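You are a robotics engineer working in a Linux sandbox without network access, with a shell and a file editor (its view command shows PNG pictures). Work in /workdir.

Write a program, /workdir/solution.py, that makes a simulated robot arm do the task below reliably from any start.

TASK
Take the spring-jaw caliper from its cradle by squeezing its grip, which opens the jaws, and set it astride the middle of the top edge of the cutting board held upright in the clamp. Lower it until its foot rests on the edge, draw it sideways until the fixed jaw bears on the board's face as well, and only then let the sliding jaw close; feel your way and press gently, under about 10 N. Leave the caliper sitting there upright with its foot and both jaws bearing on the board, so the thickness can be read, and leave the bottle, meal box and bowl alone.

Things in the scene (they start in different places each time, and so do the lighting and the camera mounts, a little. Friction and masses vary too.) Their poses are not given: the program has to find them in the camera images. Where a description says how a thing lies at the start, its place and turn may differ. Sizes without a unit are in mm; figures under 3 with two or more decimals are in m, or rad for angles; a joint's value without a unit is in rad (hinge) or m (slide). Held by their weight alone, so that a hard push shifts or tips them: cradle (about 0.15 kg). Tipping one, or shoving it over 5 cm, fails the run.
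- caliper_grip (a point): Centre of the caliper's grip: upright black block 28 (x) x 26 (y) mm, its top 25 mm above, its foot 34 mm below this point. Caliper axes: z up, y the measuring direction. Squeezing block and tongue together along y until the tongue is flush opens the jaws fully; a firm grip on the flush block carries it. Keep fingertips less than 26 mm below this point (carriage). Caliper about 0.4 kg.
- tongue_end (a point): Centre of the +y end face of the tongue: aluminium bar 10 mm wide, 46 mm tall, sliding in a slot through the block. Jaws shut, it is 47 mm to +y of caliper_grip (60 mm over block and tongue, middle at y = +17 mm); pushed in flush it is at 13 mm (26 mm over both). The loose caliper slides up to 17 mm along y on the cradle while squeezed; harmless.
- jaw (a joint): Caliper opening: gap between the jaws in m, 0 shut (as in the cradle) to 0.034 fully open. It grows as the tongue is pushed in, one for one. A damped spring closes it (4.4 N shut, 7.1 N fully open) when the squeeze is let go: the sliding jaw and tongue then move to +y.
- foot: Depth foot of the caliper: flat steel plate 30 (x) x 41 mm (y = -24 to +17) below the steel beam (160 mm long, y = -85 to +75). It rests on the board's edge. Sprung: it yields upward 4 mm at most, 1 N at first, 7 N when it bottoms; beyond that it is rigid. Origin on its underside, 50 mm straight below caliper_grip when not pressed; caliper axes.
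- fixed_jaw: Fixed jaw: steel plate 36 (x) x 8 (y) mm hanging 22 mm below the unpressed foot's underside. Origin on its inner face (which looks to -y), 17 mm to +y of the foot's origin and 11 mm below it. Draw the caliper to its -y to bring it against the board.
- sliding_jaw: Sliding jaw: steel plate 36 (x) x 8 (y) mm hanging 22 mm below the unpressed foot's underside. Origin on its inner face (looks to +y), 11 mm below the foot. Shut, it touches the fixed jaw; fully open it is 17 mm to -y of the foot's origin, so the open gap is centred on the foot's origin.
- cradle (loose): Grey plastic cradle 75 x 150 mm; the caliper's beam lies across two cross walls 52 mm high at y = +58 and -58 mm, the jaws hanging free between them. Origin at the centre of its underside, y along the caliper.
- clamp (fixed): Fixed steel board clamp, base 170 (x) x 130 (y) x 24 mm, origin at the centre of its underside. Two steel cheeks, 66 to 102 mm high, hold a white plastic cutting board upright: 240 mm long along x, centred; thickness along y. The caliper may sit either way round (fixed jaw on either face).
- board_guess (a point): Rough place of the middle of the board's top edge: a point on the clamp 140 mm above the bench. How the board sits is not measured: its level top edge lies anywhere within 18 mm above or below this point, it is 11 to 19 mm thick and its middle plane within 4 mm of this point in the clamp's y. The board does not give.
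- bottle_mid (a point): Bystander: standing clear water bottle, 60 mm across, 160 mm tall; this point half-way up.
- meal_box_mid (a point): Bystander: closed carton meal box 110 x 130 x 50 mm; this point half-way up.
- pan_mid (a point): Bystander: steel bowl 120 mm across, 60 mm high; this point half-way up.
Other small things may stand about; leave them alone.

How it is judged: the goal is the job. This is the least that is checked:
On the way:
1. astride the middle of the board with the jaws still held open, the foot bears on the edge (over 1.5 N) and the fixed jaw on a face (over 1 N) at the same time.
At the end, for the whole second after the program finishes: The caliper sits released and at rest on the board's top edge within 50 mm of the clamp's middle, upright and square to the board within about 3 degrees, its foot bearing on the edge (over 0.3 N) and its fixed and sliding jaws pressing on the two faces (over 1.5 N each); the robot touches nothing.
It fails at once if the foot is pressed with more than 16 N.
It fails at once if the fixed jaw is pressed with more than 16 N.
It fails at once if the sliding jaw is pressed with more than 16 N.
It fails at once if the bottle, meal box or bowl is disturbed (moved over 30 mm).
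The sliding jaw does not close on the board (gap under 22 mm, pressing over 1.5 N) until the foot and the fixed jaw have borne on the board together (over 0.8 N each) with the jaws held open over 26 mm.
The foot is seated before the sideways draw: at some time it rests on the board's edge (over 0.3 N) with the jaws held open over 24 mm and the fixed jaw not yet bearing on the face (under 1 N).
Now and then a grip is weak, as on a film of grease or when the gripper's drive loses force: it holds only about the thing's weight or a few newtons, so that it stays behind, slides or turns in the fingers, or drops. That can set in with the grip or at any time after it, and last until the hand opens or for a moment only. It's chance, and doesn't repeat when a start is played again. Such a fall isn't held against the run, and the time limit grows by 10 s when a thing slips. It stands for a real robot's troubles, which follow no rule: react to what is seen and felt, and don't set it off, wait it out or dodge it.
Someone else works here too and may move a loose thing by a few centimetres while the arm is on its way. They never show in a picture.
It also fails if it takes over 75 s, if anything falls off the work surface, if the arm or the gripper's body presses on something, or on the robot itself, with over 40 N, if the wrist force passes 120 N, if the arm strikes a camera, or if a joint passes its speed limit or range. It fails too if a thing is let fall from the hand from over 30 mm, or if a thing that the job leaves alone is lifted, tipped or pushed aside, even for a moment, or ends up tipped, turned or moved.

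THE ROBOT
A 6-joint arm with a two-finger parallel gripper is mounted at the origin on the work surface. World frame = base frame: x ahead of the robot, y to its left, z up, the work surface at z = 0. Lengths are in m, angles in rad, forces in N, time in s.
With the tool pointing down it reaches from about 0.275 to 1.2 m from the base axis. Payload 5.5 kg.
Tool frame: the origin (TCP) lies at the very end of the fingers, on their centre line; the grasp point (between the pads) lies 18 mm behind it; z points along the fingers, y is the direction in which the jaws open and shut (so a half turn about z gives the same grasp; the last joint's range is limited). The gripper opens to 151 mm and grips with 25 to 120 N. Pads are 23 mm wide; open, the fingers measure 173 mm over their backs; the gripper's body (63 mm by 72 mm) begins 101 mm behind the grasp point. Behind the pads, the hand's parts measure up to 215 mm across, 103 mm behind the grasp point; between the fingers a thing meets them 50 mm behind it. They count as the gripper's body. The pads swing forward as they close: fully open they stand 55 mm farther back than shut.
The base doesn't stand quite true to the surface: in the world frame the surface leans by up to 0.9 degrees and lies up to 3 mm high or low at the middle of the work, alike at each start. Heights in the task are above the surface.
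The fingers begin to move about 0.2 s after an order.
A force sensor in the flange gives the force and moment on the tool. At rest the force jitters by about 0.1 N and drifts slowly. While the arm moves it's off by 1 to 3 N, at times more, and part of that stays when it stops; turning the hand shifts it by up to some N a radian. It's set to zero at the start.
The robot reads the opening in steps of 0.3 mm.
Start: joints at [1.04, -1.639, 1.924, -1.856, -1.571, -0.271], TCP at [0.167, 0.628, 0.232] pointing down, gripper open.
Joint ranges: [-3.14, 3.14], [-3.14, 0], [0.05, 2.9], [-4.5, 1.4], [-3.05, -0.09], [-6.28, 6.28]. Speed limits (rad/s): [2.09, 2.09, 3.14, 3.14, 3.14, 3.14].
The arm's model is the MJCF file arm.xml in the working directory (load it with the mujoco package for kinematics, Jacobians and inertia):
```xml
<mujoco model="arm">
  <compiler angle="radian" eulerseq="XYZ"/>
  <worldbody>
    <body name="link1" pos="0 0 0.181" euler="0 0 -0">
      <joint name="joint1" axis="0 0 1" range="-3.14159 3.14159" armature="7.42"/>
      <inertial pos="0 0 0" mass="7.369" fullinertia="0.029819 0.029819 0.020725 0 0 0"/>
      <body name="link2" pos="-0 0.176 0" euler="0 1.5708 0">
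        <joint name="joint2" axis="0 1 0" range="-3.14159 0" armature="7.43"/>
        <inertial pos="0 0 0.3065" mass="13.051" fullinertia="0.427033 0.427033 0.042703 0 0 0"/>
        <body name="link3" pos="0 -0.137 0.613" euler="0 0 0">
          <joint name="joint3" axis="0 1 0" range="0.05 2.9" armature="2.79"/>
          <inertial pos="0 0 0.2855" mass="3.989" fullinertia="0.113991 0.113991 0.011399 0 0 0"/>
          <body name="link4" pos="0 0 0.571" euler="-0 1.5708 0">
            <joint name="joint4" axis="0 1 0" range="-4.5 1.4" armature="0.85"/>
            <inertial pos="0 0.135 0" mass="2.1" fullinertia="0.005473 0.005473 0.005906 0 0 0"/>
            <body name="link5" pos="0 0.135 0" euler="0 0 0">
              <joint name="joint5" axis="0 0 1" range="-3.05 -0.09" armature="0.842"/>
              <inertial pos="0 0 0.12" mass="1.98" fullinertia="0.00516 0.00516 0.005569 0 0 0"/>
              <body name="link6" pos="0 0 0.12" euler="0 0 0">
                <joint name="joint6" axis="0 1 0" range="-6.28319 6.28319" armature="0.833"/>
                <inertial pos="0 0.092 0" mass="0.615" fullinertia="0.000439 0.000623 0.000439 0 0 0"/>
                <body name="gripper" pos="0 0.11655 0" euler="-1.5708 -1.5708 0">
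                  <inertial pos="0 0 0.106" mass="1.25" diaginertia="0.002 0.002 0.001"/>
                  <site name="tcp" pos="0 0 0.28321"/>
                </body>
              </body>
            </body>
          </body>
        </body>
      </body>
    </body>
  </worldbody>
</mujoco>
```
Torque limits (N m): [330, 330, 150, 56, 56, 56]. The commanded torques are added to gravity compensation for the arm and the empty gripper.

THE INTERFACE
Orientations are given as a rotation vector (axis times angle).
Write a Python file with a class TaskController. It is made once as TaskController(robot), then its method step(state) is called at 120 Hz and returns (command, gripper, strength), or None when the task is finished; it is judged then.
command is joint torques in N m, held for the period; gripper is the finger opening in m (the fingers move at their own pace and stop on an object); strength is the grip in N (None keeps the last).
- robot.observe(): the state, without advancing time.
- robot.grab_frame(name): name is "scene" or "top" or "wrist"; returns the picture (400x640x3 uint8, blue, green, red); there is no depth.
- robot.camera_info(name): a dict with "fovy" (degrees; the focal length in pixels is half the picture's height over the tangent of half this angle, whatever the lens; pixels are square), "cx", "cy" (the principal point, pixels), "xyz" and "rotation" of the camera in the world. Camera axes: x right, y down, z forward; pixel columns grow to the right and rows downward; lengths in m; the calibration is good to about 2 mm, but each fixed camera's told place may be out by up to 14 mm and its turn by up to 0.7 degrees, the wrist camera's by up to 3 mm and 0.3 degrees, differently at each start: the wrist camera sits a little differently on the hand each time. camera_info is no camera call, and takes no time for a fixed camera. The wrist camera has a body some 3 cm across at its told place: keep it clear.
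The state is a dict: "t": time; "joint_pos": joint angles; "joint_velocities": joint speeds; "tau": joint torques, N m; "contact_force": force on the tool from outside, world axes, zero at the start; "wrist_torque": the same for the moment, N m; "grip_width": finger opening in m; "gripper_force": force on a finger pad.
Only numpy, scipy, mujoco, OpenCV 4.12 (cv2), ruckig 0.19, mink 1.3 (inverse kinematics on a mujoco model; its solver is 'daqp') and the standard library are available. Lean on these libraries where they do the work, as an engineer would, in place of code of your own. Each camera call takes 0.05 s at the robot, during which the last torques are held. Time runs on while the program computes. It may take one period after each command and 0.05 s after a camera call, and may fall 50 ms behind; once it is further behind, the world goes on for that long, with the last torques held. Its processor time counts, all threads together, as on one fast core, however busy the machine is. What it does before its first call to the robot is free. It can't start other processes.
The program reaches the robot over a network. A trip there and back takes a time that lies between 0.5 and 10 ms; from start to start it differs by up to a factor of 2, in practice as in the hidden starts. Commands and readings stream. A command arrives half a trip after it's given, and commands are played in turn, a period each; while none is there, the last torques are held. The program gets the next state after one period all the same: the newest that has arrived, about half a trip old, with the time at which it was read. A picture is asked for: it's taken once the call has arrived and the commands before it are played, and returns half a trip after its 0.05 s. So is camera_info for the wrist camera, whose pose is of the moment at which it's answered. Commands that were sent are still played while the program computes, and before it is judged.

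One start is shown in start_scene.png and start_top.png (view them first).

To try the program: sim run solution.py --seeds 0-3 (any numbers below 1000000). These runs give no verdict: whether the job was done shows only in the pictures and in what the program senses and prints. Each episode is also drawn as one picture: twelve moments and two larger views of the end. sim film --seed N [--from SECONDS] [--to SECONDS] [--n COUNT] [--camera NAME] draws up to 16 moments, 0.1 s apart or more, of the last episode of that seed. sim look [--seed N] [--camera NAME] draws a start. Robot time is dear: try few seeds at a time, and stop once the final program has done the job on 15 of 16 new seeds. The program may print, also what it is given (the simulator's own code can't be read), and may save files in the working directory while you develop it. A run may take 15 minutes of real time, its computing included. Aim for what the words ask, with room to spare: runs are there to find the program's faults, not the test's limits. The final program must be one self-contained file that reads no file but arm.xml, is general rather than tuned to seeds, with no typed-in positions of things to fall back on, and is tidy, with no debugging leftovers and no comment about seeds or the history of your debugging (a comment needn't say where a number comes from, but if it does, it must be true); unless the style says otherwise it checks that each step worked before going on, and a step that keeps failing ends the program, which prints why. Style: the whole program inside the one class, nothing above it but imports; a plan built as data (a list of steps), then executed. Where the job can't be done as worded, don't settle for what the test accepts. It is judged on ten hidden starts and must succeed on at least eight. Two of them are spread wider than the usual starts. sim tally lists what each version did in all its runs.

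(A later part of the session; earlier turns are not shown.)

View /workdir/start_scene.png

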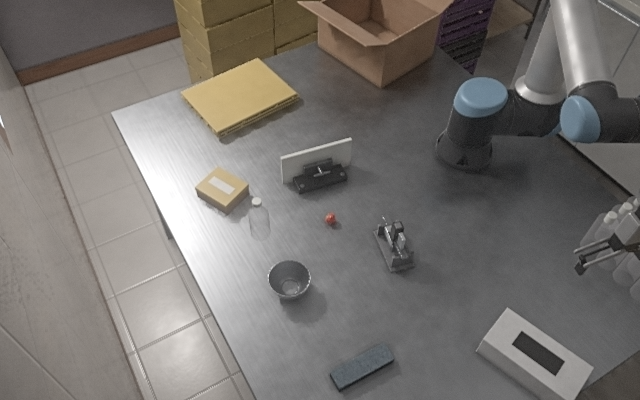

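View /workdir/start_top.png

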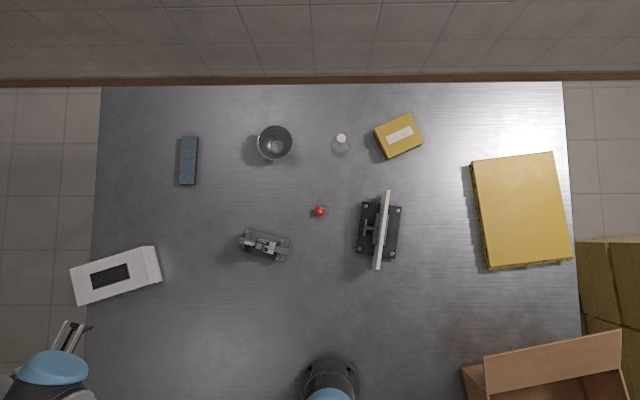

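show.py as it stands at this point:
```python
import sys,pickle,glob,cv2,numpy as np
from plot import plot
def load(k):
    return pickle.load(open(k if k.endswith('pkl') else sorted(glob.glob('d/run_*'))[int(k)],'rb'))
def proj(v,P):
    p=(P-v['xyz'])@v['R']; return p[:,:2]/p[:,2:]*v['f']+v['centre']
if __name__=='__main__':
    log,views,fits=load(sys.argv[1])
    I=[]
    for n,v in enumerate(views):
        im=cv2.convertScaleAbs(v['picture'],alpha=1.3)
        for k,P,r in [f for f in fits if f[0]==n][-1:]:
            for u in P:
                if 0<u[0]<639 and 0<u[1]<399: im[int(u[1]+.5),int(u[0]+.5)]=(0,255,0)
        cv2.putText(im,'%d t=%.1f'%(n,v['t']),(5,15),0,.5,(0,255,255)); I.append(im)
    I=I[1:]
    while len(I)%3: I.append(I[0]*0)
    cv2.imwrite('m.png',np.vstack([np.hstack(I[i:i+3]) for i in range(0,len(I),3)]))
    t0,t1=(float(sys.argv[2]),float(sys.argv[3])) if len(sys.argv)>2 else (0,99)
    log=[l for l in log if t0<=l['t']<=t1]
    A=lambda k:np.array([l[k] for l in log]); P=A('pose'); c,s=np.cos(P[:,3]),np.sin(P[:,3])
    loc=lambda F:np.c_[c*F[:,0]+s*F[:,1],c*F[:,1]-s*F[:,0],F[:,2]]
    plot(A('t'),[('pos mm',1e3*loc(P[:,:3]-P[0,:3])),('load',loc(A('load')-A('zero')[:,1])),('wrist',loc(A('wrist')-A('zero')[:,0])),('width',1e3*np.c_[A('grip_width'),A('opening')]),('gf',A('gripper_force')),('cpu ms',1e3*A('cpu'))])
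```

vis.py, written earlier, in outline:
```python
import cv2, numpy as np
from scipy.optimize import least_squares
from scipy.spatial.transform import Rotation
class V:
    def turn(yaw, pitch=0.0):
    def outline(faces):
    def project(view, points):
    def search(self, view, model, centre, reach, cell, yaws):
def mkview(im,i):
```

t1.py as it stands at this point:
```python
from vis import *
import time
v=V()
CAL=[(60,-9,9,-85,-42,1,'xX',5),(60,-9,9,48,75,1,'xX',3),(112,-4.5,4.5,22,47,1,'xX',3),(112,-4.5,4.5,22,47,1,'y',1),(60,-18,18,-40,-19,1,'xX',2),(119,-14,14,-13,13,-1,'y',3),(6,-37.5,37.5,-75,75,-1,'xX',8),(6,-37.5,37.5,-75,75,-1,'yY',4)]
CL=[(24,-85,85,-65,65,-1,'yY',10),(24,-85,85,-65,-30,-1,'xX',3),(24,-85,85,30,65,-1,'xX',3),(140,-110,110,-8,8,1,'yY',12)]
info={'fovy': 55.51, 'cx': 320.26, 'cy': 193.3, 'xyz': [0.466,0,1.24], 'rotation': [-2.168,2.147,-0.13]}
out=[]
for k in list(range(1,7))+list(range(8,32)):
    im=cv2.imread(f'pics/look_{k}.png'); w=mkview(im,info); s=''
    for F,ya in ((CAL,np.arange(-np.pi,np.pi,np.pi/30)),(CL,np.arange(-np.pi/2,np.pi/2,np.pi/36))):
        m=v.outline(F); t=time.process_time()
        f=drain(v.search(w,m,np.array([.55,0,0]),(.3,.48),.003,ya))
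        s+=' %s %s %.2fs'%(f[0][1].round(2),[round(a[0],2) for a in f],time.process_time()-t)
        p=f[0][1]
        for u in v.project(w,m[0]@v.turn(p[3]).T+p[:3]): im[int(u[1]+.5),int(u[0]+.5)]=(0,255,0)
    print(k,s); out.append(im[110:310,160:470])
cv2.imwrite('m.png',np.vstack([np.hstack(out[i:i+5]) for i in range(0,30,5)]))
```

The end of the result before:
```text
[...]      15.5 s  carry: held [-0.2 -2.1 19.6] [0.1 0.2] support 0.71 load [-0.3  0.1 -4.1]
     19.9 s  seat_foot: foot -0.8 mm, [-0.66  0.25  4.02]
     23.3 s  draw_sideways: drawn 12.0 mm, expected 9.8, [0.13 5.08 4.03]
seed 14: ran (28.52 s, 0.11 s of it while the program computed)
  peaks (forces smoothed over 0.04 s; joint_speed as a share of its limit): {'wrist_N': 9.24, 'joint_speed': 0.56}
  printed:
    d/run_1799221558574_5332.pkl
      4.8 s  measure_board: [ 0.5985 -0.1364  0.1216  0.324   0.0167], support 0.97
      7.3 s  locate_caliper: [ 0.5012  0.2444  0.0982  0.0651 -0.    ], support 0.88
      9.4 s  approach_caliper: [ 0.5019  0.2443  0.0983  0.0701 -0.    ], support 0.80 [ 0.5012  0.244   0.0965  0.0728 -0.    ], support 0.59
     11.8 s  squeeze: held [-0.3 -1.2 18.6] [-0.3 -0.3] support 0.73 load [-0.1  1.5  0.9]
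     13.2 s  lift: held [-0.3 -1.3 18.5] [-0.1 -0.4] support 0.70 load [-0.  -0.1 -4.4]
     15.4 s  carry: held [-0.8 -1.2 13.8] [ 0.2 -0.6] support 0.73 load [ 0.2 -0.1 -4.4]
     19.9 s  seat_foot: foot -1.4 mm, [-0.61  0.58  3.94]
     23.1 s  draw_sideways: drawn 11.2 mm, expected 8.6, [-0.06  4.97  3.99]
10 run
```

```bash
cd /workdir; python show.py d/run_1799221532455_9859.pkl; python - <<'E'
from show import *
for f in sorted(glob.glob('d/run_*'))[1:]:
    log,views,fits=load(f)
    H=[v for v in views if v['width']<.03]
    if len(H)<3: continue
    # shift of the inset between in-hand pictures
    g=[cv2.cvtColor(v['picture'],6).astype(np.float32) for v in H]
    o=[]
    for k in g[1:]:
        r=cv2.matchTemplate(k[220:300,295:365],g[0][230:285,305:355],cv2.TM_CCOEFF_NORMED); j,i=np.unravel_index(r.argmax(),r.shape); o.append((int(i-10),int(j-10),round(float(r.max()),2)))
    gf=np.array([l['gripper_force'] for l in log if H[0]['t']<l['t']<H[-1]['t']]); w=np.array([l['grip_width'] for l in log if H[0]['t']<l['t']<H[-1]['t']])
    print(f,o,gf.min().round(1),w.max())
E
```

View /workdir/m.png

```text
d/run_1799221425845.pkl [(0, 0, 0.99), (0, 0, 0.97), (0, 0, 0.97)] 69.7 0.024057000000000002
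d/run_1799221425846.pkl [(0, 0, 1.0), (0, 0, 0.65), (-1, 0, 0.66)] 69.8 0.024057000000000002
d/run_1799221425850.pkl [(0, 0, 0.99), (0, 0, 0.87), (0, 0, 0.85)] 69.8 0.024057000000000002
d/run_1799221503775_7276.pkl [(0, 0, 1.0), (0, 0, 0.93), (0, 0, 0.93)] 69.6 0.024057000000000002
d/run_1799221503775_7767.pkl [(0, 0, 0.99), (0, 0, 0.84), (0, 0, 0.87)] 69.8 0.024057000000000002
d/run_1799221503776_1327.pkl [(0, 0, 0.98), (0, 0, 0.7), (0, 0, 0.74)] 69.8 0.024057000000000002
d/run_1799221503778_9486.pkl [(0, 0, 0.99), (0, 0, 0.93), (0, 0, 0.91)] 69.8 0.024057000000000002
d/run_1799221531480_1495.pkl [(0, 0, 0.98), (0, 0, 0.82), (0, 0, 0.84)] 69.8 0.024057000000000002
d/run_1799221532175_0672.pkl [(0, 0, 0.98), (0, 0, 0.87), (0, 0, 0.87)] 69.6 0.024057000000000002
d/run_1799221533163_2118.pkl [(0, 0, 0.99), (0, 0, 0.84), (0, 0, 0.82)] 69.7 0.024057000000000002
d/run_1799221542844_5687.pkl [(0, 0, 0.97), (0, 0, 0.91), (0, 0, 0.92)] 69.8 0.024057000000000002
d/run_1799221558574_5332.pkl [(0, 0, 0.99), (0, -3, 0.88), (0, -3, 0.91)] 34.5 0.024948
```

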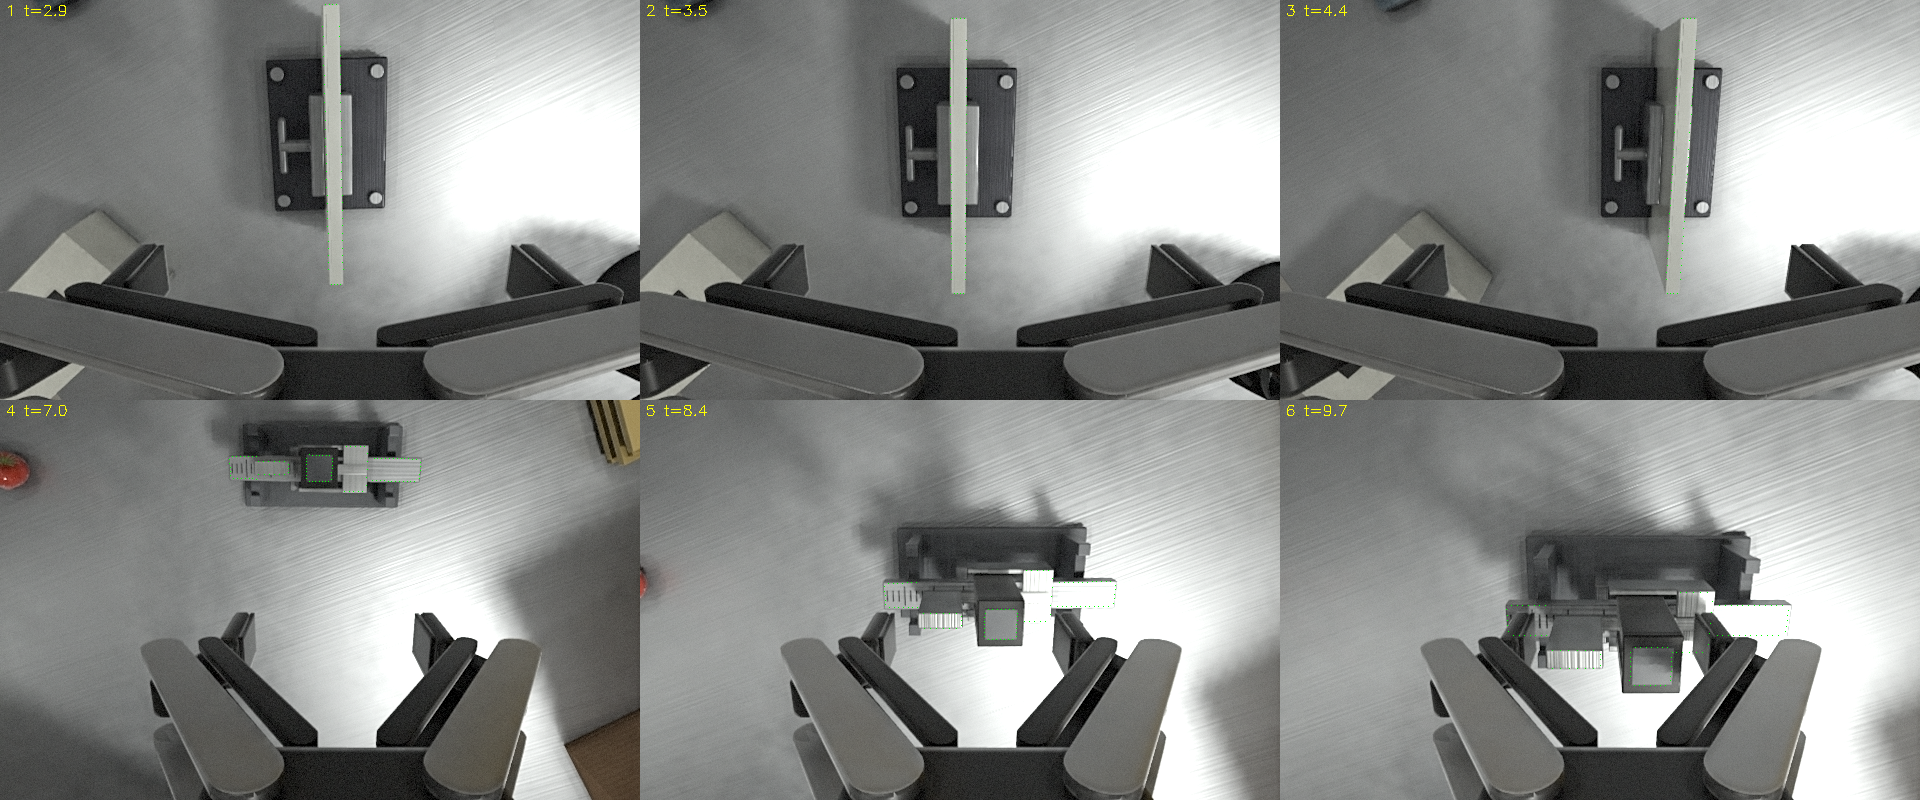

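```bash
cd /workdir; python show.py d/run_1799221558574_5332.pkl 11 17; python - <<'E'
from show import *
log,views,fits=load('d/run_1799221558574_5332.pkl')
for l in log:
    if 12<l['t']<16 and abs(l['gripper_force']-70)>1: print(round(l['t'],3),round(l['grip_width']*1e3,1),round(l['gripper_force'],1),l['contact_force'].round(1))
E
```

View /workdir/m2.png

```text
13.817 24.1 68.9 [ 0.1  1.6 -5.9]
13.825 24.7 53.9 [-0.5 -0.1 -5.9]
13.833 24.7 44.8 [ 0.4  0.1 -5.8]
13.842 24.7 44.9 [ 0.7 -1.1 -4.1]
13.85 24.9 41.7 [-0.7 -1.7 -4.5]
13.858 24.9 38.9 [-1.  -0.6 -4. ]
13.867 24.9 38.5 [-1.1 -1.1 -2.9]
13.875 24.9 40.5 [-0.5 -1.6 -9.7]
13.883 24.9 35.3 [-0.8  0.7 -3.8]
13.892 24.9 34.5 [-0.7 -0.6 -4.5]
13.9 23.8 76.4 [  1.6   0.5 -10.3]
13.908 23.8 75.4 [ 1.9  1.7 -4.4]
13.917 23.8 75.3 [ 0.7  1.4 -6. ]
13.925 23.8 75.3 [ 1.   2.4 -4.2]
13.933 23.8 75.3 [-1.   2.2 -4.5]
13.942 23.8 75.3 [-0.2  1.8 -4.1]
13.95 23.8 75.3 [ 0.3  1.1 -5.8]
13.958 23.8 75.3 [ 1.   1.5 -4.7]
13.967 23.8 75.3 [ 0.1  1.1 -4.2]
13.975 23.8 75.3 [ 0.6  1.3 -4.9]
13.983 23.8 75.3 [ 0.3  2.4 -5.4]
13.992 23.8 75.3 [ 0.5  2.1 -5.6]
14.0 23.8 75.3 [ 0.5  1.9 -4.9]
14.008 23.8 75.3 [ 0.5  1.8 -4.4]
14.017 23.8 75.3 [-0.7  2.3 -6.1]
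14.025 23.8 75.3 [ 0.1  3.3 -6. ]
14.033 23.8 75.3 [ 0.9  2.2 -6.2]
14.042 23.8 75.3 [ 0.4  1.8 -5.9]
14.05 23.8 75.3 [ 0.8  2.6 -4.6]
14.058 23.8 75.4 [ 0.6  3.1 -5.5]
14.067 23.8 75.4 [ 1.3  3.5 -4.9]
14.075 23.8 75.4 [ 1.   0.7 -4.3]
14.083 23.8 75.4 [ 0.7  0.5 -5.2]
14.092 23.8 75.4 [ 1.2  0.9 -5.9]
14.1 23.8 75.4 [ 1.   1.5 -5.8]
14.108 23.8 75.4 [ 0.5  0.2 -5.4]
14.117 23.8 75.4 [ 0.4 -0.2 -6.2]
14.125 23.8 75.4 [ 1.  -1.  -6.3]
14.133 23.8 75.4 [ 0.9 -0.5 -5.9]
14.142 23.8 75.4 [ 1.8 -2.5 -5.7]
14.15 23.8 75.4 [ 1.  -2.  -4.5]
14.158 23.8 75.4 [ 1.1 -2.6 -5. ]
14.167 23.8 75.4 [ 0.6 -3.  -5.4]
14.175 23.8 75.4 [ 0.1 -3.1 -5.5]
14.183 23.8 75.4 [-0.2 -2.4 -4.3]
14.192 23.8 75.4 [-0.7 -2.6 -5.2]
14.2 23.8 75.4 [ 1.1 -1.6 -6. ]
14.208 23.8 75.4 [ 1.2 -0.5 -6.2]
14.217 23.8 75.4 [ 1.3  0.1 -5.2]
14.225 23.8 75.4 [ 0.6  0.2 -4.5]
14.233 23.8 75.4 [ 1.3  0.1 -5. ]
14.242 23.8 75.4 [ 1.   0.3 -5.5]
14.25 23.8 75.4 [ 1.7 -0.8 -4.5]
14.258 23.8 75.4 [ 1.  -0.5 -4.5]
14.267 23.8 75.4 [ 0.7 -0.3 -3.5]
14.275 23.8 75.4 [ 1.8 -0.6 -4.4]
14.283 23.8 75.4 [ 1.1 -0.6 -5.2]
14.292 23.8 75.4 [ 1.7 -0.9 -5.1]
14.3 23.8 75.4 [ 1.9 -1.6 -5.9]
14.308 23.8 75.4 [ 1.7 -2.3 -5.2]
14.317 23.8 75.4 [ 0.9 -1.  -6.4]
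14.325 23.8 75.4 [ 1.5 -1.  -5.3]
14.333 23.8 75.4 [ 0.8 -1.7 -5.2]
14.342 23.8 75.4 [-0.2 -0.7 -5.6]
14.35 23.8 75.4 [ 0.6 -1.3 -5.1]
14.358 23.8 75.4 [ 0.3 -1.5 -5.1]
14.367 23.8 75.4 [ 0.7 -0.7 -5.4]
14.375 23.8 75.4 [ 0.9 -1.4 -5.4]
14.383 23.8 75.4 [ 0.5 -0.9 -5.9]
14.392 23.8 75.4 [ 0.6 -0.8 -5.2]
14.4 23.8 75.4 [ 0.8 -1.5 -5.6]
14.408 23.8 75.4 [ 0.9 -1.2 -4.3]
14.417 23.8 75.4 [ 1.  -1.1 -5. ]
14.425 23.8 75.4 [ 0.5 -0.9 -5.1]
14.433 23.8 75.4 [ 0.4 -0.9 -5. ]
14.442 23.8 75.4 [ 0.1 -0.7 -5. ]
14.45 23.8 75.4 [-0.5 -0.4 -4.5]
14.458 23.8 75.4 [-0.6 -0.4 -4.5]
14.467 23.8 75.4 [-0.6  0.1 -4.6]
14.475 23.8 75.4 [-0.5  0.3 -4.7]
14.483 23.8 75.4 [-0.8  0.5 -4.7]
14.492 23.8 75.4 [-0.9  0.9 -4.9]
14.5 23.8 75.4 [-0.7  1.3 -4.9]
14.508 23.8 75.4 [-0.9  1.5 -4.9]
14.517 23.8 75.4 [-1.1  1.4 -4.9]
14.525 23.8 75.4 [-1.1  1.4 -5. ]
14.533 23.8 75.4 [-1.2  1.  -5.1]
14.542 23.8 75.4 [-1.3  1.3 -4.8]
14.55 23.8 75.4 [-1.1  1.3 -4.5]
14.558 23.8 75.4 [-0.9  0.9 -4.7]
14.567 23.8 75.4 [-0.9  0.9 -4.6]
14.575 23.8 75.4 [-1.   0.9 -4.7]
14.583 23.8 75.4 [-1.5  1.2 -4.5]
14.592 23.8 75.4 [-1.   1.  -4.1]
14.6 23.8 75.4 [-0.9  1.1 -3.9]
14.608 23.8 75.4 [-0.7  1.2 -3.7]
14.617 23.8 75.4 [-0.2  1.2 -3.6]
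14.625 23.8 75.4 [-0.6  0.3 -3.2]
14.633 23.8 75.4 [-0.4 -0.2 -3. ]
14.642 23.8 75.4 [-0.4 -0.1 -2.7]
14.65 23.8 75.4 [-0.4  0.2 -2.8]
14.658 23.8 75.4 [-0.2  0.7 -3.5]
14.667 23.8 75.4 [-0.6  0.7 -3.4]
14.675 23.8 75.4 [-0.9  0.1 -3.1]
14.683 23.8 75.4 [-0.8  0.7 -3.4]
14.692 23.8 75.4 [-1.1  0.3 -3.3]
14.7 23.8 75.4 [-1.1 -0.1 -3.3]
14.708 23.8 75.4 [-1.3 -0.1 -3.5]
14.717 23.8 75.4 [-0.7  0.4 -4.3]
14.725 23.8 75.4 [-0.4  0.1 -4.5]
14.733 23.8 75.4 [-0.4  0.3 -4.9]
14.742 23.8 75.4 [-0.2  0.1 -4.6]
14.75 23.8 75.4 [-0.4  0.6 -4.9]
14.758 23.8 75.4 [-0.5  0.7 -5.5]
14.767 23.8 75.4 [-0.5  0.4 -5.9]
14.775 23.8 75.4 [-0.3  1.  -5.6]
14.783 23.8 75.4 [-0.6  1.2 -6.4]
14.792 23.8 75.5 [-0.8  1.5 -6.8]
14.8 23.8 75.4 [-1.1  0.6 -6.2]
14.808 23.8 75.4 [-0.9  0.8 -5.6]
14.817 23.8 75.5 [-0.4  1.1 -5.6]
14.825 23.8 75.5 [-0.4  0.7 -5.9]
14.833 23.8 75.4 [-0.5  0.9 -5.8]
14.842 23.8 75.4 [-0.3  1.  -5. ]
14.85 23.8 75.4 [ 0.1  1.  -4.8]
14.858 23.8 75.4 [-0.2  0.9 -5.5]
14.867 23.8 75.4 [-0.2  0.5 -5.4]
14.875 23.8 75.4 [-0.2  0.5 -4.9]
14.883 23.8 75.4 [-0.1  0.6 -4.2]
14.892 23.8 75.4 [-0.1  0.7 -4.7]
14.9 23.8 75.4 [-0.4  0.8 -4.7]
14.908 23.8 75.4 [-0.3  1.  -4.4]
14.917 23.8 75.4 [-0.3  0.6 -3.9]
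14.925 23.8 75.4 [-0.4  0.5 -4. ]
14.933 23.8 75.4 [-0.7  1.  -3.7]
14.942 23.8 75.4 [-0.3  0.7 -3.5]
14.95 23.8 75.4 [-0.5  0.7 -3.6]
14.958 23.8 75.4 [-0.6  0.6 -4. ]
14.967 23.8 75.4 [-0.2  0.9 -3.9]
14.975 23.8 75.4 [-0.4  0.9 -4.1]
14.983 23.8 75.4 [-0.2  0.5 -4. ]
14.992 23.8 75.4 [-0.4  0.7 -3.9]
15.0 23.8 75.4 [-0.4  0.6 -4.2]
15.008 23.8 75.4 [-0.3  0.8 -3.9]
15.017 23.8 75.4 [-0.6  0.6 -3.8]
15.025 23.8 75.4 [-0.6  0.4 -3.7]
15.033 23.8 75.4 [-0.6  0.7 -4.3]
15.042 23.8 75.4 [-0.4  0.7 -4.3]
15.05 23.8 75.4 [-0.5  0.2 -3.8]
15.117 23.8 75.4 [-0.   0.6 -3.8]
15.125 23.8 75.4 [ 0.   0.3 -4.3]
15.133 23.8 75.4 [-0.2  0.3 -4.4]
15.142 23.8 75.4 [ 0.1  0.5 -4.1]
15.15 23.8 75.4 [-0.1  0.7 -3.6]
15.158 23.8 75.4 [-0.4  0.2 -3.7]
15.167 23.8 75.4 [-0.4  0.3 -4.3]
15.175 23.8 75.4 [-0.4  0.5 -4.1]
15.183 23.8 75.4 [-0.4  0.5 -4.5]
15.192 23.8 75.4 [-0.6  0.6 -5.1]
15.2 23.8 75.4 [-0.9  0.7 -5.3]
15.208 23.8 75.4 [-1.   0.4 -4.7]
15.217 23.8 75.4 [-0.9  0.8 -4.3]
15.225 23.8 75.4 [-0.8  1.5 -4.7]
15.233 23.8 75.4 [-1.   1.  -4.6]
15.242 23.8 75.4 [-0.6  1.1 -4.5]
15.25 23.8 75.4 [-0.1  0.8 -4.5]
15.258 23.8 75.4 [-0.1  0.9 -4. ]
15.267 23.8 75.4 [ 0.1  0.7 -4.1]
15.275 23.8 75.4 [-0.1  0.4 -4.4]
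15.283 23.8 75.4 [-0.2  0.8 -3.8]
15.292 23.8 75.4 [ 0.1  1.  -3.9]
15.3 23.8 75.4 [-0.   1.2 -3.9]
15.308 23.8 75.4 [ 0.2  1.  -4.4]
15.317 23.8 75.4 [ 0.1  0.8 -4.3]
15.325 23.8 75.4 [ 0.2  1.1 -4.1]
15.333 23.8 75.4 [ 0.3  1.  -3.7]
15.342 23.8 75.4 [-0.1  0.9 -3.8]
15.35 23.8 75.4 [-0.1  0.7 -4.2]
15.358 23.8 75.4 [-0.1  0.7 -4.3]
15.367 23.8 75.4 [-0.3  0.7 -4.4]
15.375 23.8 75.4 [-0.   0.9 -4.2]
15.383 23.8 75.4 [ 0.1  0.6 -4.3]
15.392 23.8 75.4 [-0.2  0.4 -5. ]
15.4 23.8 75.4 [-0.6  0.8 -5. ]
15.408 23.8 75.4 [-0.2  0.7 -4.7]
15.417 23.8 75.4 [-0.3  0.6 -4.6]
15.425 23.8 75.4 [-0.2  0.7 -4.7]
15.433 23.8 75.4 [-0.2  0.8 -4.5]
15.442 23.8 75.4 [-0.3  0.9 -4.8]
15.45 23.8 75.4 [-0.2  0.7 -4.8]
15.458 23.8 75.4 [-0.1  1.3 -4.5]
15.467 23.8 75.4 [-0.2  0.8 -4.3]
15.475 23.8 75.4 [-0.5  0.8 -4.5]
15.483 23.8 75.4 [-0.3  0.6 -4.5]
15.492 23.8 75.4 [-0.1  0.6 -4.4]
15.5 23.8 75.4 [ 0.2  0.7 -4.4]
15.508 23.8 75.4 [ 0.1  1.  -4.8]
15.517 23.8 75.4 [-0.2  0.7 -4.7]
15.525 23.8 75.4 [-0.1  0.6 -4.6]
15.533 23.8 75.4 [-0.   0.8 -4.1]
15.542 23.8 75.4 [ 0.   0.7 -4.5]
15.55 23.8 75.4 [ 0.1  0.5 -4.6]
15.558 23.8 75.4 [-0.3  0.7 -4.8]
15.567 23.8 75.4 [-0.2  0.4 -4.5]
15.575 23.8 75.4 [-0.1  0.5 -4.2]
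15.583 23.8 75.4 [-0.1  0.8 -4.6]
15.592 23.8 75.4 [ 0.1  0.8 -4.5]
15.6 23.8 75.4 [-0.2  0.7 -4.6]
15.608 23.8 75.4 [-0.2  0.8 -4.4]
15.617 23.8 75.4 [-0.2  0.6 -4.6]
15.625 23.8 75.4 [-0.2  0.5 -4.7]
15.633 23.8 75.4 [-0.2  0.7 -4.6]
15.642 23.8 75.4 [-0.3  0.9 -4.4]
15.65 23.8 75.4 [-0.   0.8 -4.3]
15.658 23.8 75.4 [-0.3  0.2 -4.6]
15.667 23.8 75.4 [-0.5  0.4 -4.6]
15.675 23.8 75.4 [-0.3  0.5 -4.6]
15.683 23.8 75.4 [-0.4  0.4 -4.3]
15.692 23.8 75.4 [-0.2  0.8 -4.7]
15.7 23.8 75.4 [-0.2  0.3 -4.6]
15.708 23.8 75.4 [-0.2  0.4 -4.7]
15.717 23.8 75.4 [-0.3  0.6 -4.7]
15.725 23.8 75.4 [-0.4  0.7 -4.5]
15.733 23.8 75.4 [-0.4  0.8 -4.7]
15.742 23.8 75.4 [-0.4  0.5 -4.5]
15.75 23.8 75.4 [-0.5  0.1 -4.6]
15.758 23.8 75.4 [-0.2  0.8 -4.6]
15.767 23.8 75.4 [-0.1  0.6 -4.5]
15.775 23.8 75.4 [-0.4  0.2 -4.6]
15.783 23.8 75.4 [-0.2  0.5 -4.4]
15.792 23.8 75.4 [-0.2  0.5 -4.5]
15.8 23.8 75.4 [-0.3  0.6 -4.3]
15.808 23.8 75.4 [-0.3  0.4 -4.4]
15.817 23.8 75.4 [-0.7  0.6 -4.5]
15.825 23.8 75.4 [-0.6  0.9 -4.5]
15.833 23.8 75.4 [-0.5  0.4 -4.2]
15.842 23.8 75.4 [-0.4  0.6 -4.5]
15.85 23.8 75.4 [-0.4  1.  -4.4]
15.858 23.8 75.4 [-0.4  0.7 -4.5]
15.867 23.8 75.4 [-0.6  0.5 -4.3]
15.875 23.8 75.4 [-0.2  0.9 -4.3]
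15.883 23.8 75.4 [-0.6  0.8 -4.7]
15.892 23.8 75.4 [-0.8  0.7 -4.7]
15.9 23.8 75.4 [-0.9  1.2 -4.4]
15.908 23.8 75.4 [-0.6  0.8 -4.6]
15.917 23.8 75.4 [-0.1  0.5 -4.6]
15.925 23.8 75.4 [-0.8  0.9 -4.4]
15.933 23.8 75.4 [-0.8  0.4 -4.3]
15.942 23.8 75.4 [-0.8  0.5 -4.8]
15.95 23.8 75.4 [-0.9  1.  -5. ]
15.958 23.8 75.4 [-0.8  0.9 -4.5]
15.967 23.8 75.4 [-0.9  1.4 -4.5]
15.975 23.8 75.4 [-0.6  1.4 -4.6]
15.983 23.8 75.4 [-0.2  0.5 -4.8]
15.992 23.8 75.4 [-0.5  0.6 -4.9]
```

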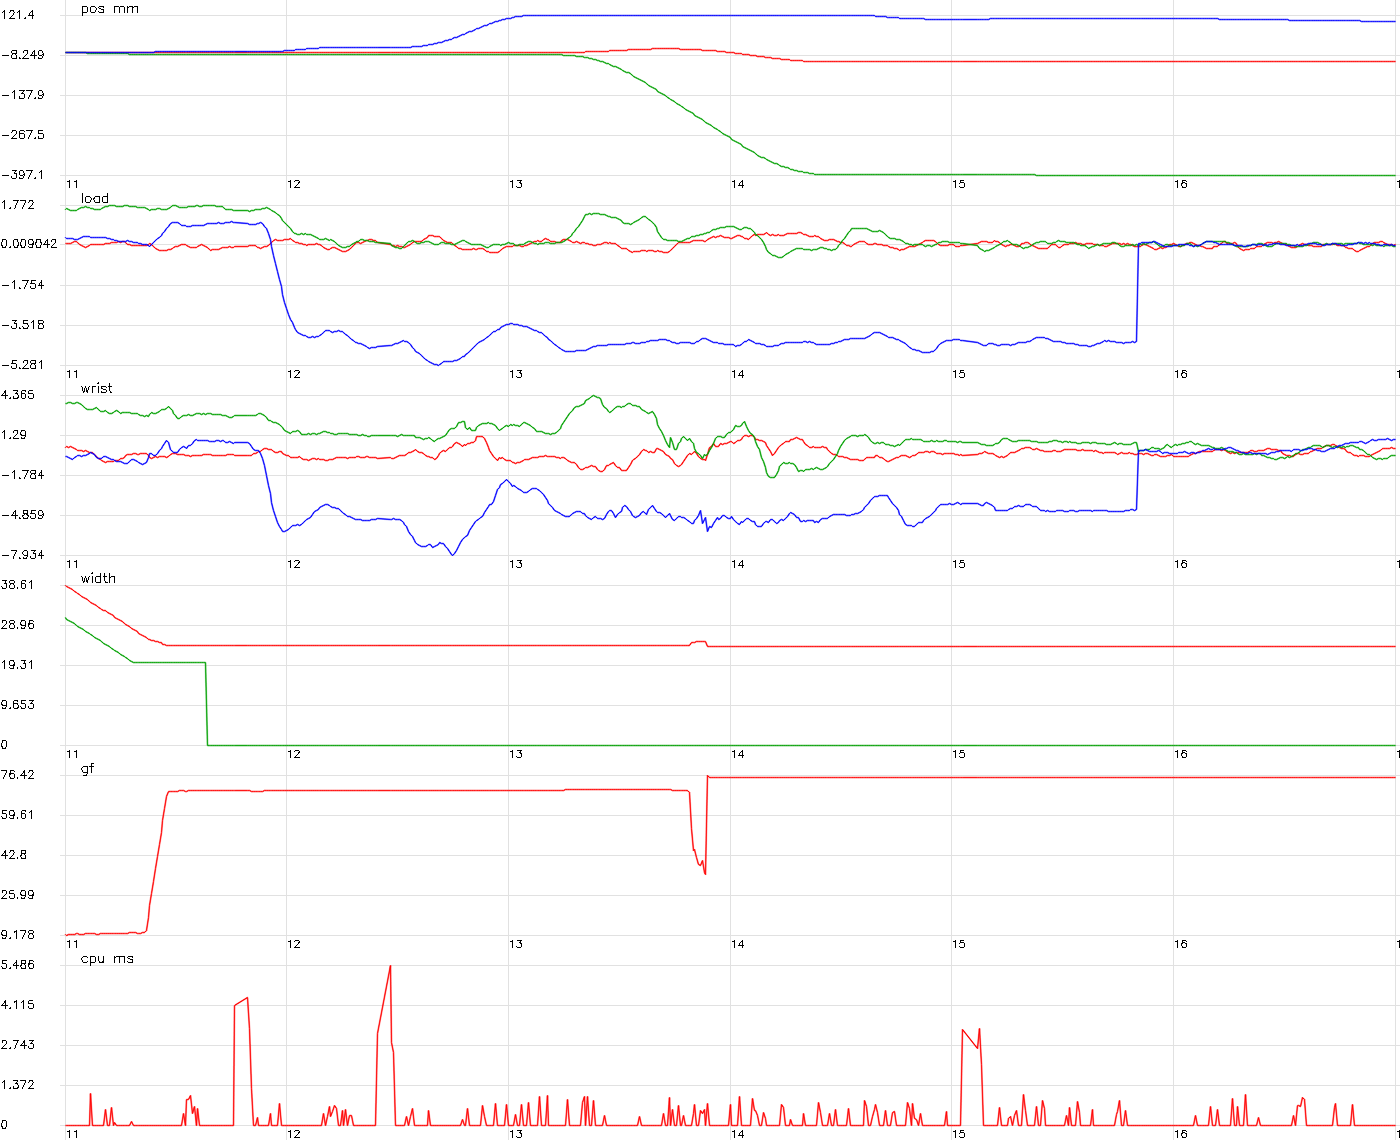

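```bash
cd /workdir; cat > drop.txt <<'E'

_B2=TaskController
class TaskController(_B2):
    def measure_board(s):
        s.board=np.r_[s.clamp[:2],.14,s.clamp[3],0]; s.thickness=.015
        yield
    def approach_caliper(s):
        yield from s.move(s.grasp_pose() + (0, 0, 0.055, 0, 0), s.FAST)
        yield from s.move(s.grasp_pose(), s.MEDIUM)
    def carry(s):
        t0=s.state['t']; u=(s.caliper[0]*1e4)%1*.5; at=[]
        def go():
            if s.state['t']>t0+u: s.opening=.085
            return s.load[2]>-1.5
        yield from s.move(s.over_board(0.045), s.FAST, go)
        yield from s.wait(.5)
        print(u,s.pose)
        p=s.pose.copy(); p[2]=.25
        yield from s.move(s.offset(p,(-.05,0,0)),s.FAST); yield from s.photo('wrist')
        s.require(False,'dropped')
E
cat solution.py dev.txt drop.txt > dev.py; sim run dev.py --seeds 1-5 | grep -v -e survey -e drawn, -e held; python - <<'E'
from show import *
I=[load(str(k))[1][-1]['picture'] for k in range(-5,0)]; I.append(I[0]*0)
cv2.imwrite('m.png',np.vstack([np.hstack(I[:3]),np.hstack(I[3:])]))
E
```

View /workdir/m.png

```text
seed 1: ran (12.94 s)
  peaks (forces smoothed over 0.04 s; joint_speed as a share of its limit): {'wrist_N': 9.25, 'joint_speed': 0.49}
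  printed:
    d/run_1799221646748_0614.pkl
      0.8 s  measure_board: ok
      4.0 s  locate_caliper: [ 0.5352  0.3273  0.0937 -0.3267  0.    ], support 0.77
      5.3 s  approach_caliper: ok
    0.45016506775209564 [ 0.51055914 -0.0101464   0.21652815  0.16851729  0.        ]
     11.6 s  carry failed: dropped
seed 2: ran (13.01 s)
  peaks (forces smoothed over 0.04 s; joint_speed as a share of its limit): {'wrist_N': 9.2, 'joint_speed': 0.63}
  printed:
    d/run_1799221646757_3822.pkl
      0.8 s  measure_board: ok
      4.4 s  locate_caliper: [ 0.55   -0.2013  0.0926 -0.3923  0.    ], support 0.89
      5.8 s  approach_caliper: ok
    0.19015233219579386 [ 0.53909838  0.01807754  0.21784507 -0.3896753   0.        ]
     11.7 s  carry failed: dropped
seed 3: ran (12.32 s)
  peaks (forces smoothed over 0.04 s; joint_speed as a share of its limit): {'wrist_N': 9.24, 'joint_speed': 0.51}
  printed:
    d/run_1799221646774_0272.pkl
      0.8 s  measure_board: ok
      3.9 s  locate_caliper: [ 0.5024  0.1322  0.0914 -0.2096  0.    ], support 0.77
      5.2 s  approach_caliper: ok
    0.038314801042815816 [ 0.50703448 -0.0325686   0.21229174 -0.09681644  0.        ]
     11.0 s  carry failed: dropped
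seed 4: ran (13.28 s)
  peaks (forces smoothed over 0.04 s; joint_speed as a share of its limit): {'wrist_N': 9.18, 'joint_speed': 0.6}
  printed:
    d/run_1799221646744_7871.pkl
      0.8 s  measure_board: ok
      4.5 s  locate_caliper: [ 0.6238 -0.2087  0.0868 -0.0692  0.    ], support 0.83
      5.9 s  approach_caliper: ok
    0.37407547759403315 [ 0.56236401  0.08935438  0.21908898 -0.34252077  0.        ]
     12.0 s  carry failed: dropped
seed 5: ran (12.57 s)
  peaks (forces smoothed over 0.04 s; joint_speed as a share of its limit): {'wrist_N': 9.25, 'joint_speed': 0.43}
  printed:
    d/run_1799221659165_1327.pkl
      0.8 s  measure_board: ok
      4.0 s  locate_caliper: [ 0.5001  0.2896  0.0927 -0.41    0.    ], support 0.83
      5.4 s  approach_caliper: ok
    0.15724982463189008 [ 0.50931404  0.07960745  0.21443634 -0.36109444  0.        ]
     11.3 s  carry failed: dropped
5 run
```

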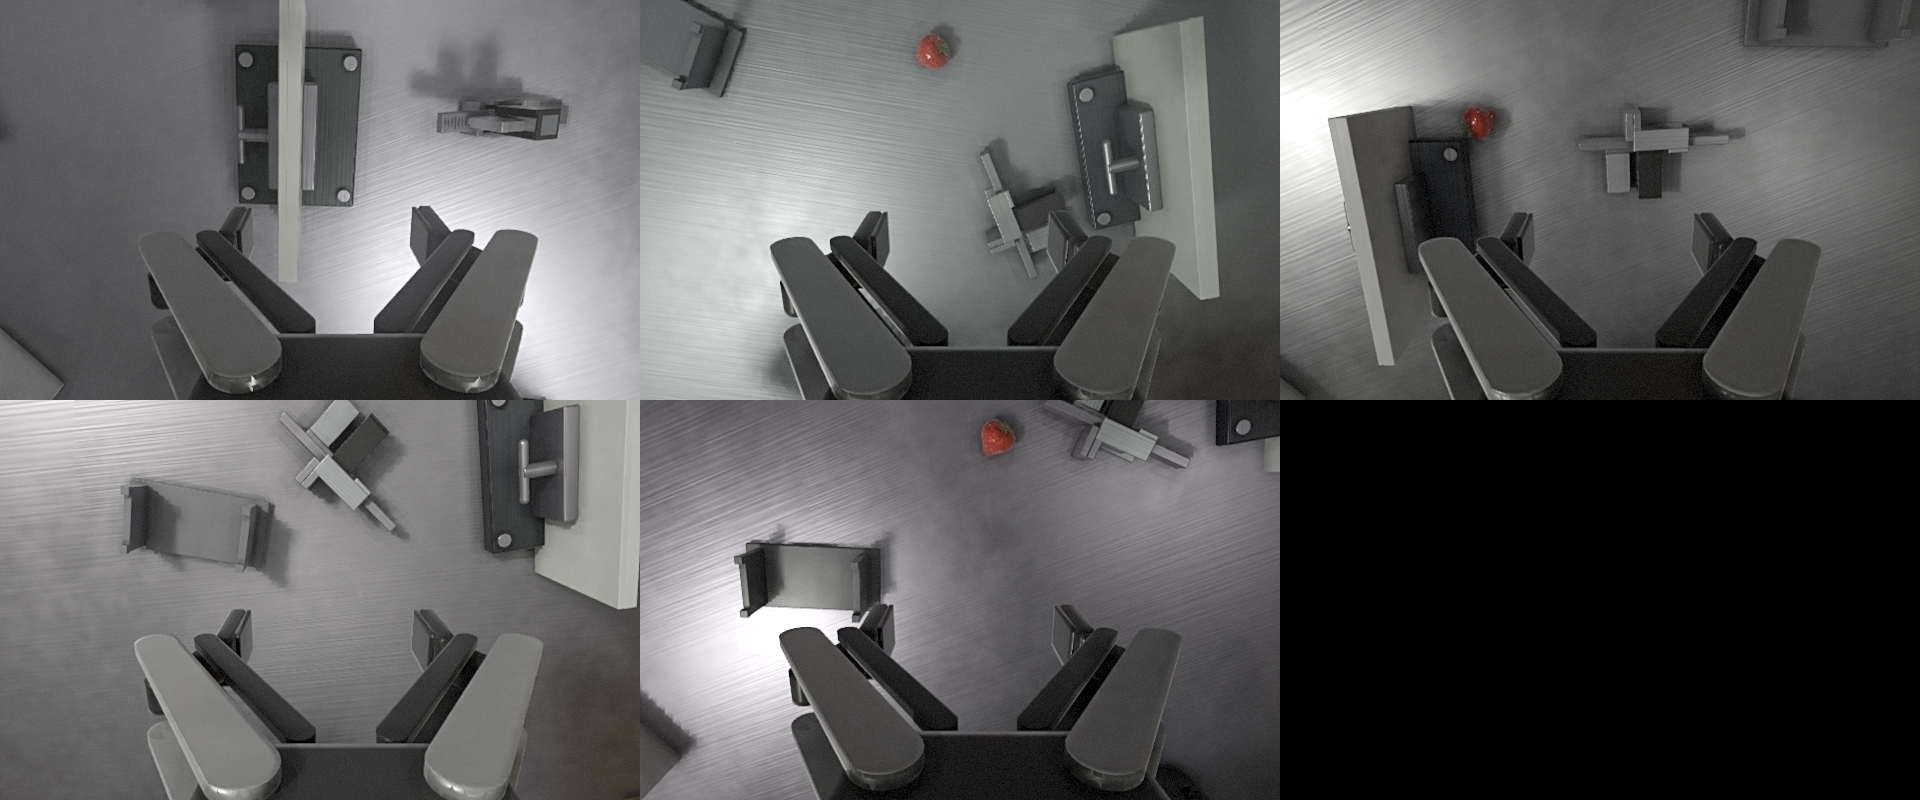

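```bash
cd /workdir; cat > rect.py <<'E'
from show import *
def rect(v,c,yaw,z,cell=.00025,W=800,H=520):
    K=np.array([[v['f'],0,v['centre'][0]],[0,v['f'],v['centre'][1]],[0,0,1]])
    ey=np.array([-np.sin(yaw),np.cos(yaw),0]); ex=np.array([np.cos(yaw),np.sin(yaw),0])
    a,b=-ey*cell,-ex*cell
    o=np.r_[c[:2],z]-a*W/2-b*H/2-v['xyz']
    return cv2.warpPerspective(v['picture'],K@v['R'].T@np.column_stack([a,b,o]),(W,H),flags=cv2.INTER_CUBIC|cv2.WARP_INVERSE_MAP)
def gnd(v,uv,z):
    d=v['R']@np.r_[(np.array(uv)-v['centre'])/v['f'],1]; return v['xyz']+d*(z-v['xyz'][2])/d[2]
if __name__=='__main__':
  V=[load(str(k))[1][-1] for k in range(-5,0)]; out=[]
  for k,blk,e0,e1 in((2,(370,174),(299,146),(449,134)),(3,(360,440-400),(283,414-400),(398,530-400)),(1,(397,210),(394,274),(346,150))):
    v=V[k]; c=gnd(v,blk,.03); d=gnd(v,e0,.027)-gnd(v,e1,.027); print(np.linalg.norm(d)); yaw=np.arctan2(-d[0],d[1])
    im=cv2.convertScaleAbs(rect(v,c,yaw,.03,H=680),alpha=1.5)
    for i in range(0,800,40): cv2.line(im,(i,0),(i,8),(0,255,255)); cv2.putText(im,str((400-i)//4),(i-8,20),0,.35,(0,255,255))
    for i in range(20,680,40): cv2.line(im,(0,i),(8,i),(0,255,255)); cv2.putText(im,str((340-i)//4),(10,i+3),0,.35,(0,255,255))
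    out.append(im)
  out.append(cv2.resize(cv2.convertScaleAbs(V[0]['picture'][50:186,420:580],alpha=1.5),(800,680),interpolation=cv2.INTER_CUBIC))
  cv2.imwrite('m.png',np.vstack([np.hstack(out[:2]),np.hstack(out[2:])]))
E
python rect.py; cat > t2.py <<'E'
from vis import *
v=V(); a=np.arange(16)*np.pi/8; n=np.c_[np.cos(a),np.sin(a),0*a]
info={'fovy': 55.51, 'cx': 320.26, 'cy': 193.3, 'xyz': [0.466,0,1.24], 'rotation': [-2.168,2.147,-0.13]}
for k in list(range(1,7))+list(range(8,32)):
    w=mkview(cv2.imread(f'pics/look_{k}.png'),info)
    f=drain(v.search(w,(n*.014+[0,0,.16],n),np.array([.55,0,0]),(.32,.5),.002,[0]))
    print(k,[(round(s,2),p[:2].round(2).tolist()) for s,p in f])
E
python t2.py
```

View /workdir/m.png

```text
0.1597652717423142
0.16362571000150417
0.15912517764265632
1 [(0.73, [0.76, 0.02]), (0.5, [0.73, 0.24]), (0.49, [0.51, 0.26])]
2 [(0.77, [0.77, -0.03]), (0.53, [0.57, -0.18]), (0.52, [0.75, 0.15])]
3 [(0.72, [0.81, 0.0]), (0.52, [0.51, 0.06]), (0.49, [0.72, -0.17])]
4 [(0.73, [0.75, -0.0]), (0.62, [0.6, -0.15]), (0.52, [0.54, 0.12])]
5 [(0.74, [0.75, 0.01]), (0.55, [0.49, 0.24]), (0.52, [0.65, -0.26])]
6 [(0.69, [0.74, 0.02]), (0.49, [0.7, 0.14]), (0.48, [0.55, -0.08])]
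8 [(0.53, [0.44, 0.14]), (0.52, [0.74, -0.18]), (0.51, [0.64, 0.39])]
9 [(0.53, [0.77, 0.02]), (0.51, [0.51, -0.09]), (0.49, [0.54, -0.17])]
10 [(0.71, [0.73, 0.01]), (0.51, [0.75, 0.19]), (0.48, [0.46, 0.0])]
11 [(0.76, [0.74, 0.0]), (0.51, [0.7, 0.19]), (0.49, [0.45, -0.29])]
12 [(0.62, [0.76, -0.04]), (0.6, [0.5, -0.19]), (0.51, [0.45, 0.24])]
13 [(0.71, [0.8, -0.01]), (0.54, [0.55, 0.07]), (0.53, [0.75, -0.18])]
14 [(0.71, [0.83, 0.02]), (0.5, [0.57, -0.13]), (0.5, [0.43, -0.11])]
15 [(0.51, [0.55, -0.16]), (0.5, [0.49, 0.18]), (0.49, [0.73, -0.21])]
16 [(0.55, [0.78, 0.03]), (0.5, [0.47, -0.21]), (0.5, [0.45, 0.15])]
17 [(0.54, [0.54, -0.13]), (0.53, [0.76, -0.02]), (0.53, [0.39, 0.29])]
18 [(0.74, [0.72, -0.05]), (0.52, [0.64, 0.19]), (0.48, [0.5, 0.21])]
19 [(0.7, [0.76, -0.01]), (0.49, [0.75, 0.19]), (0.46, [0.5, 0.15])]
20 [(0.69, [0.79, 0.03]), (0.55, [0.73, 0.16]), (0.54, [0.58, -0.19])]
21 [(0.66, [0.76, -0.06]), (0.55, [0.5, 0.25]), (0.5, [0.69, -0.19])]
22 [(0.48, [0.45, 0.25]), (0.47, [0.77, -0.16]), (0.43, [0.66, 0.42])]
23 [(0.6, [0.43, -0.14]), (0.52, [0.48, 0.01]), (0.51, [0.57, -0.12])]
24 [(0.6, [0.48, -0.2]), (0.51, [0.6, 0.15]), (0.5, [0.75, 0.19])]
25 [(0.74, [0.73, -0.04]), (0.54, [0.37, -0.1]), (0.53, [0.53, -0.1])]
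26 [(0.59, [0.4, 0.06]), (0.58, [0.73, 0.01]), (0.49, [0.37, -0.31])]
27 [(0.74, [0.72, -0.03]), (0.53, [0.56, 0.15]), (0.49, [0.62, -0.12])]
28 [(0.58, [0.7, -0.14]), (0.52, [0.65, 0.12]), (0.47, [0.51, -0.22])]
29 [(0.55, [0.7, -0.21]), (0.54, [0.48, -0.12]), (0.49, [0.8, -0.01])]
30 [(0.71, [0.74, 0.0]), (0.49, [0.73, 0.18]), (0.48, [0.31, 0.25])]
31 [(0.69, [0.76, -0.02]), (0.61, [0.53, -0.22]), (0.55, [0.5, 0.07])]
```

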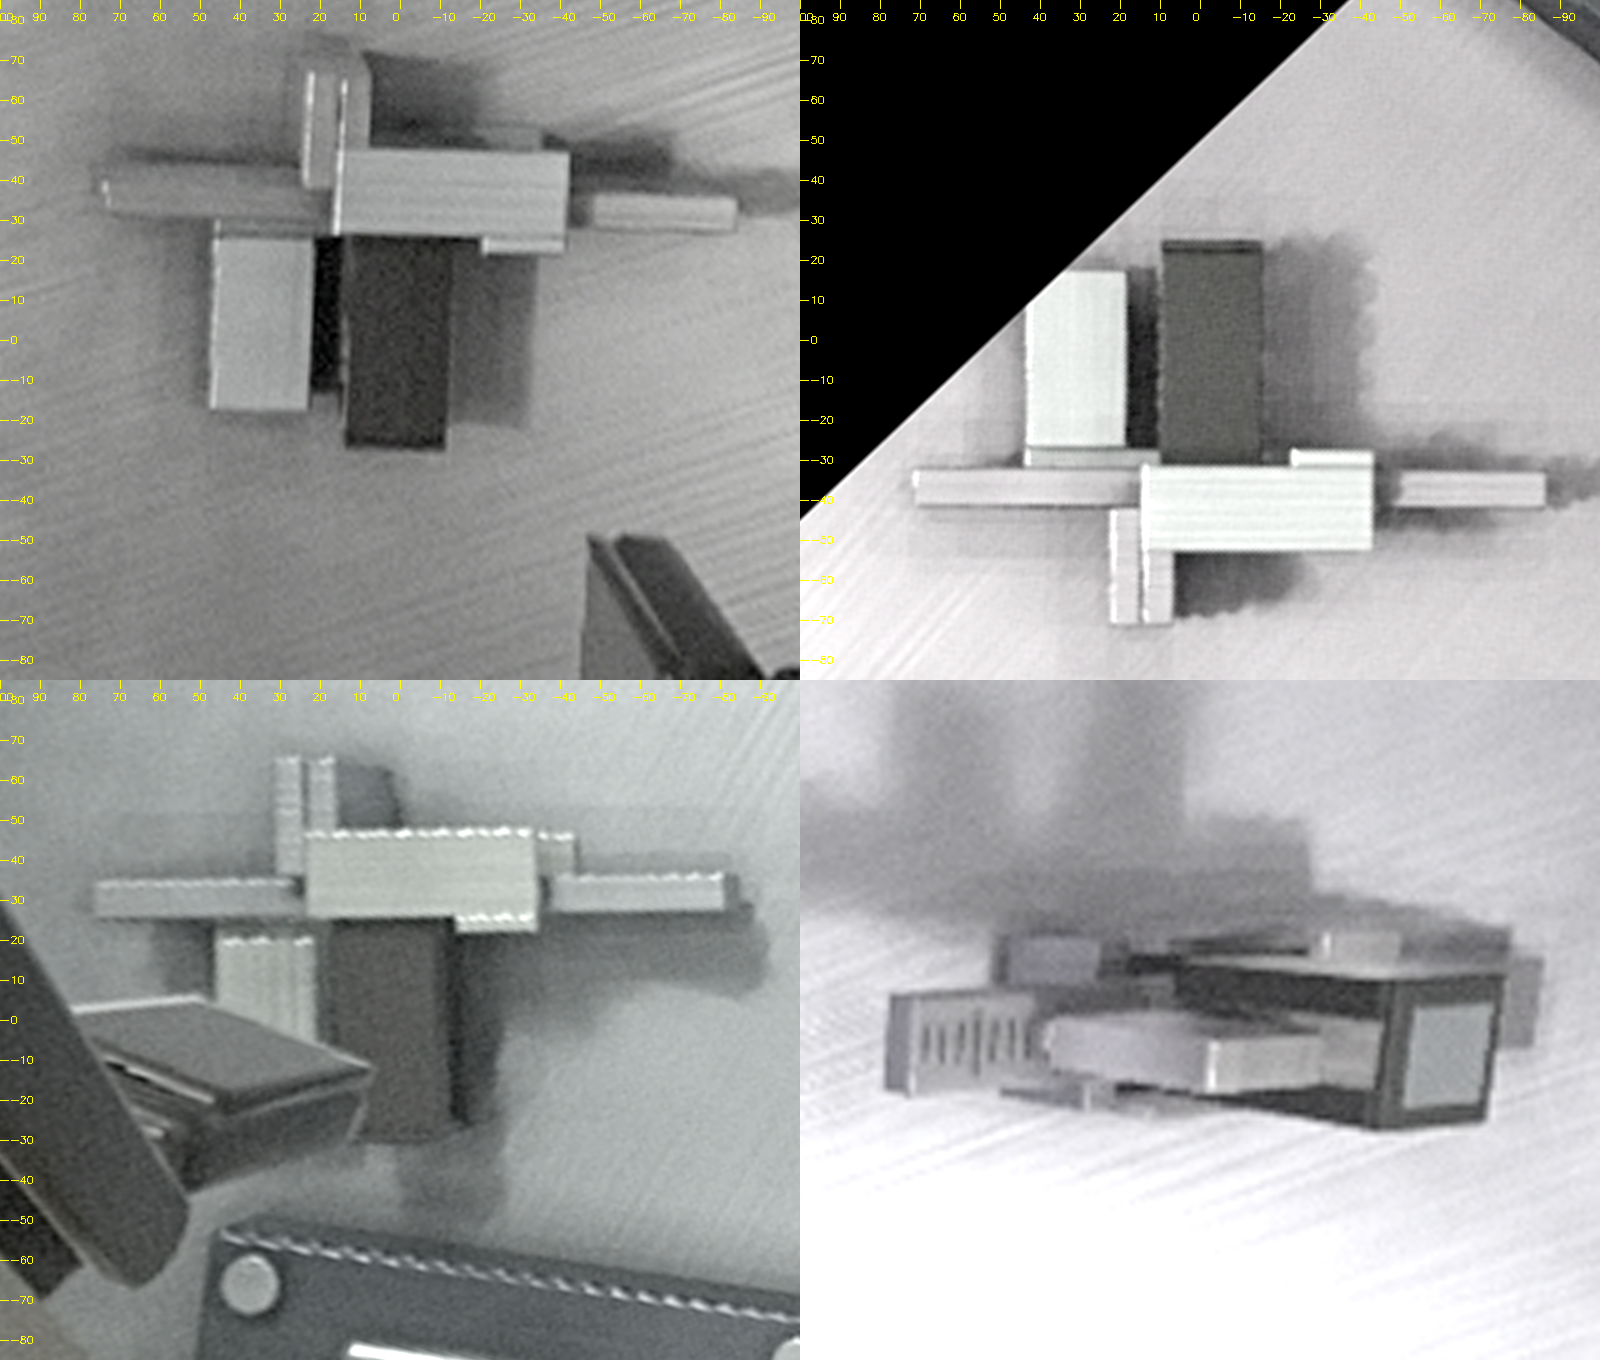

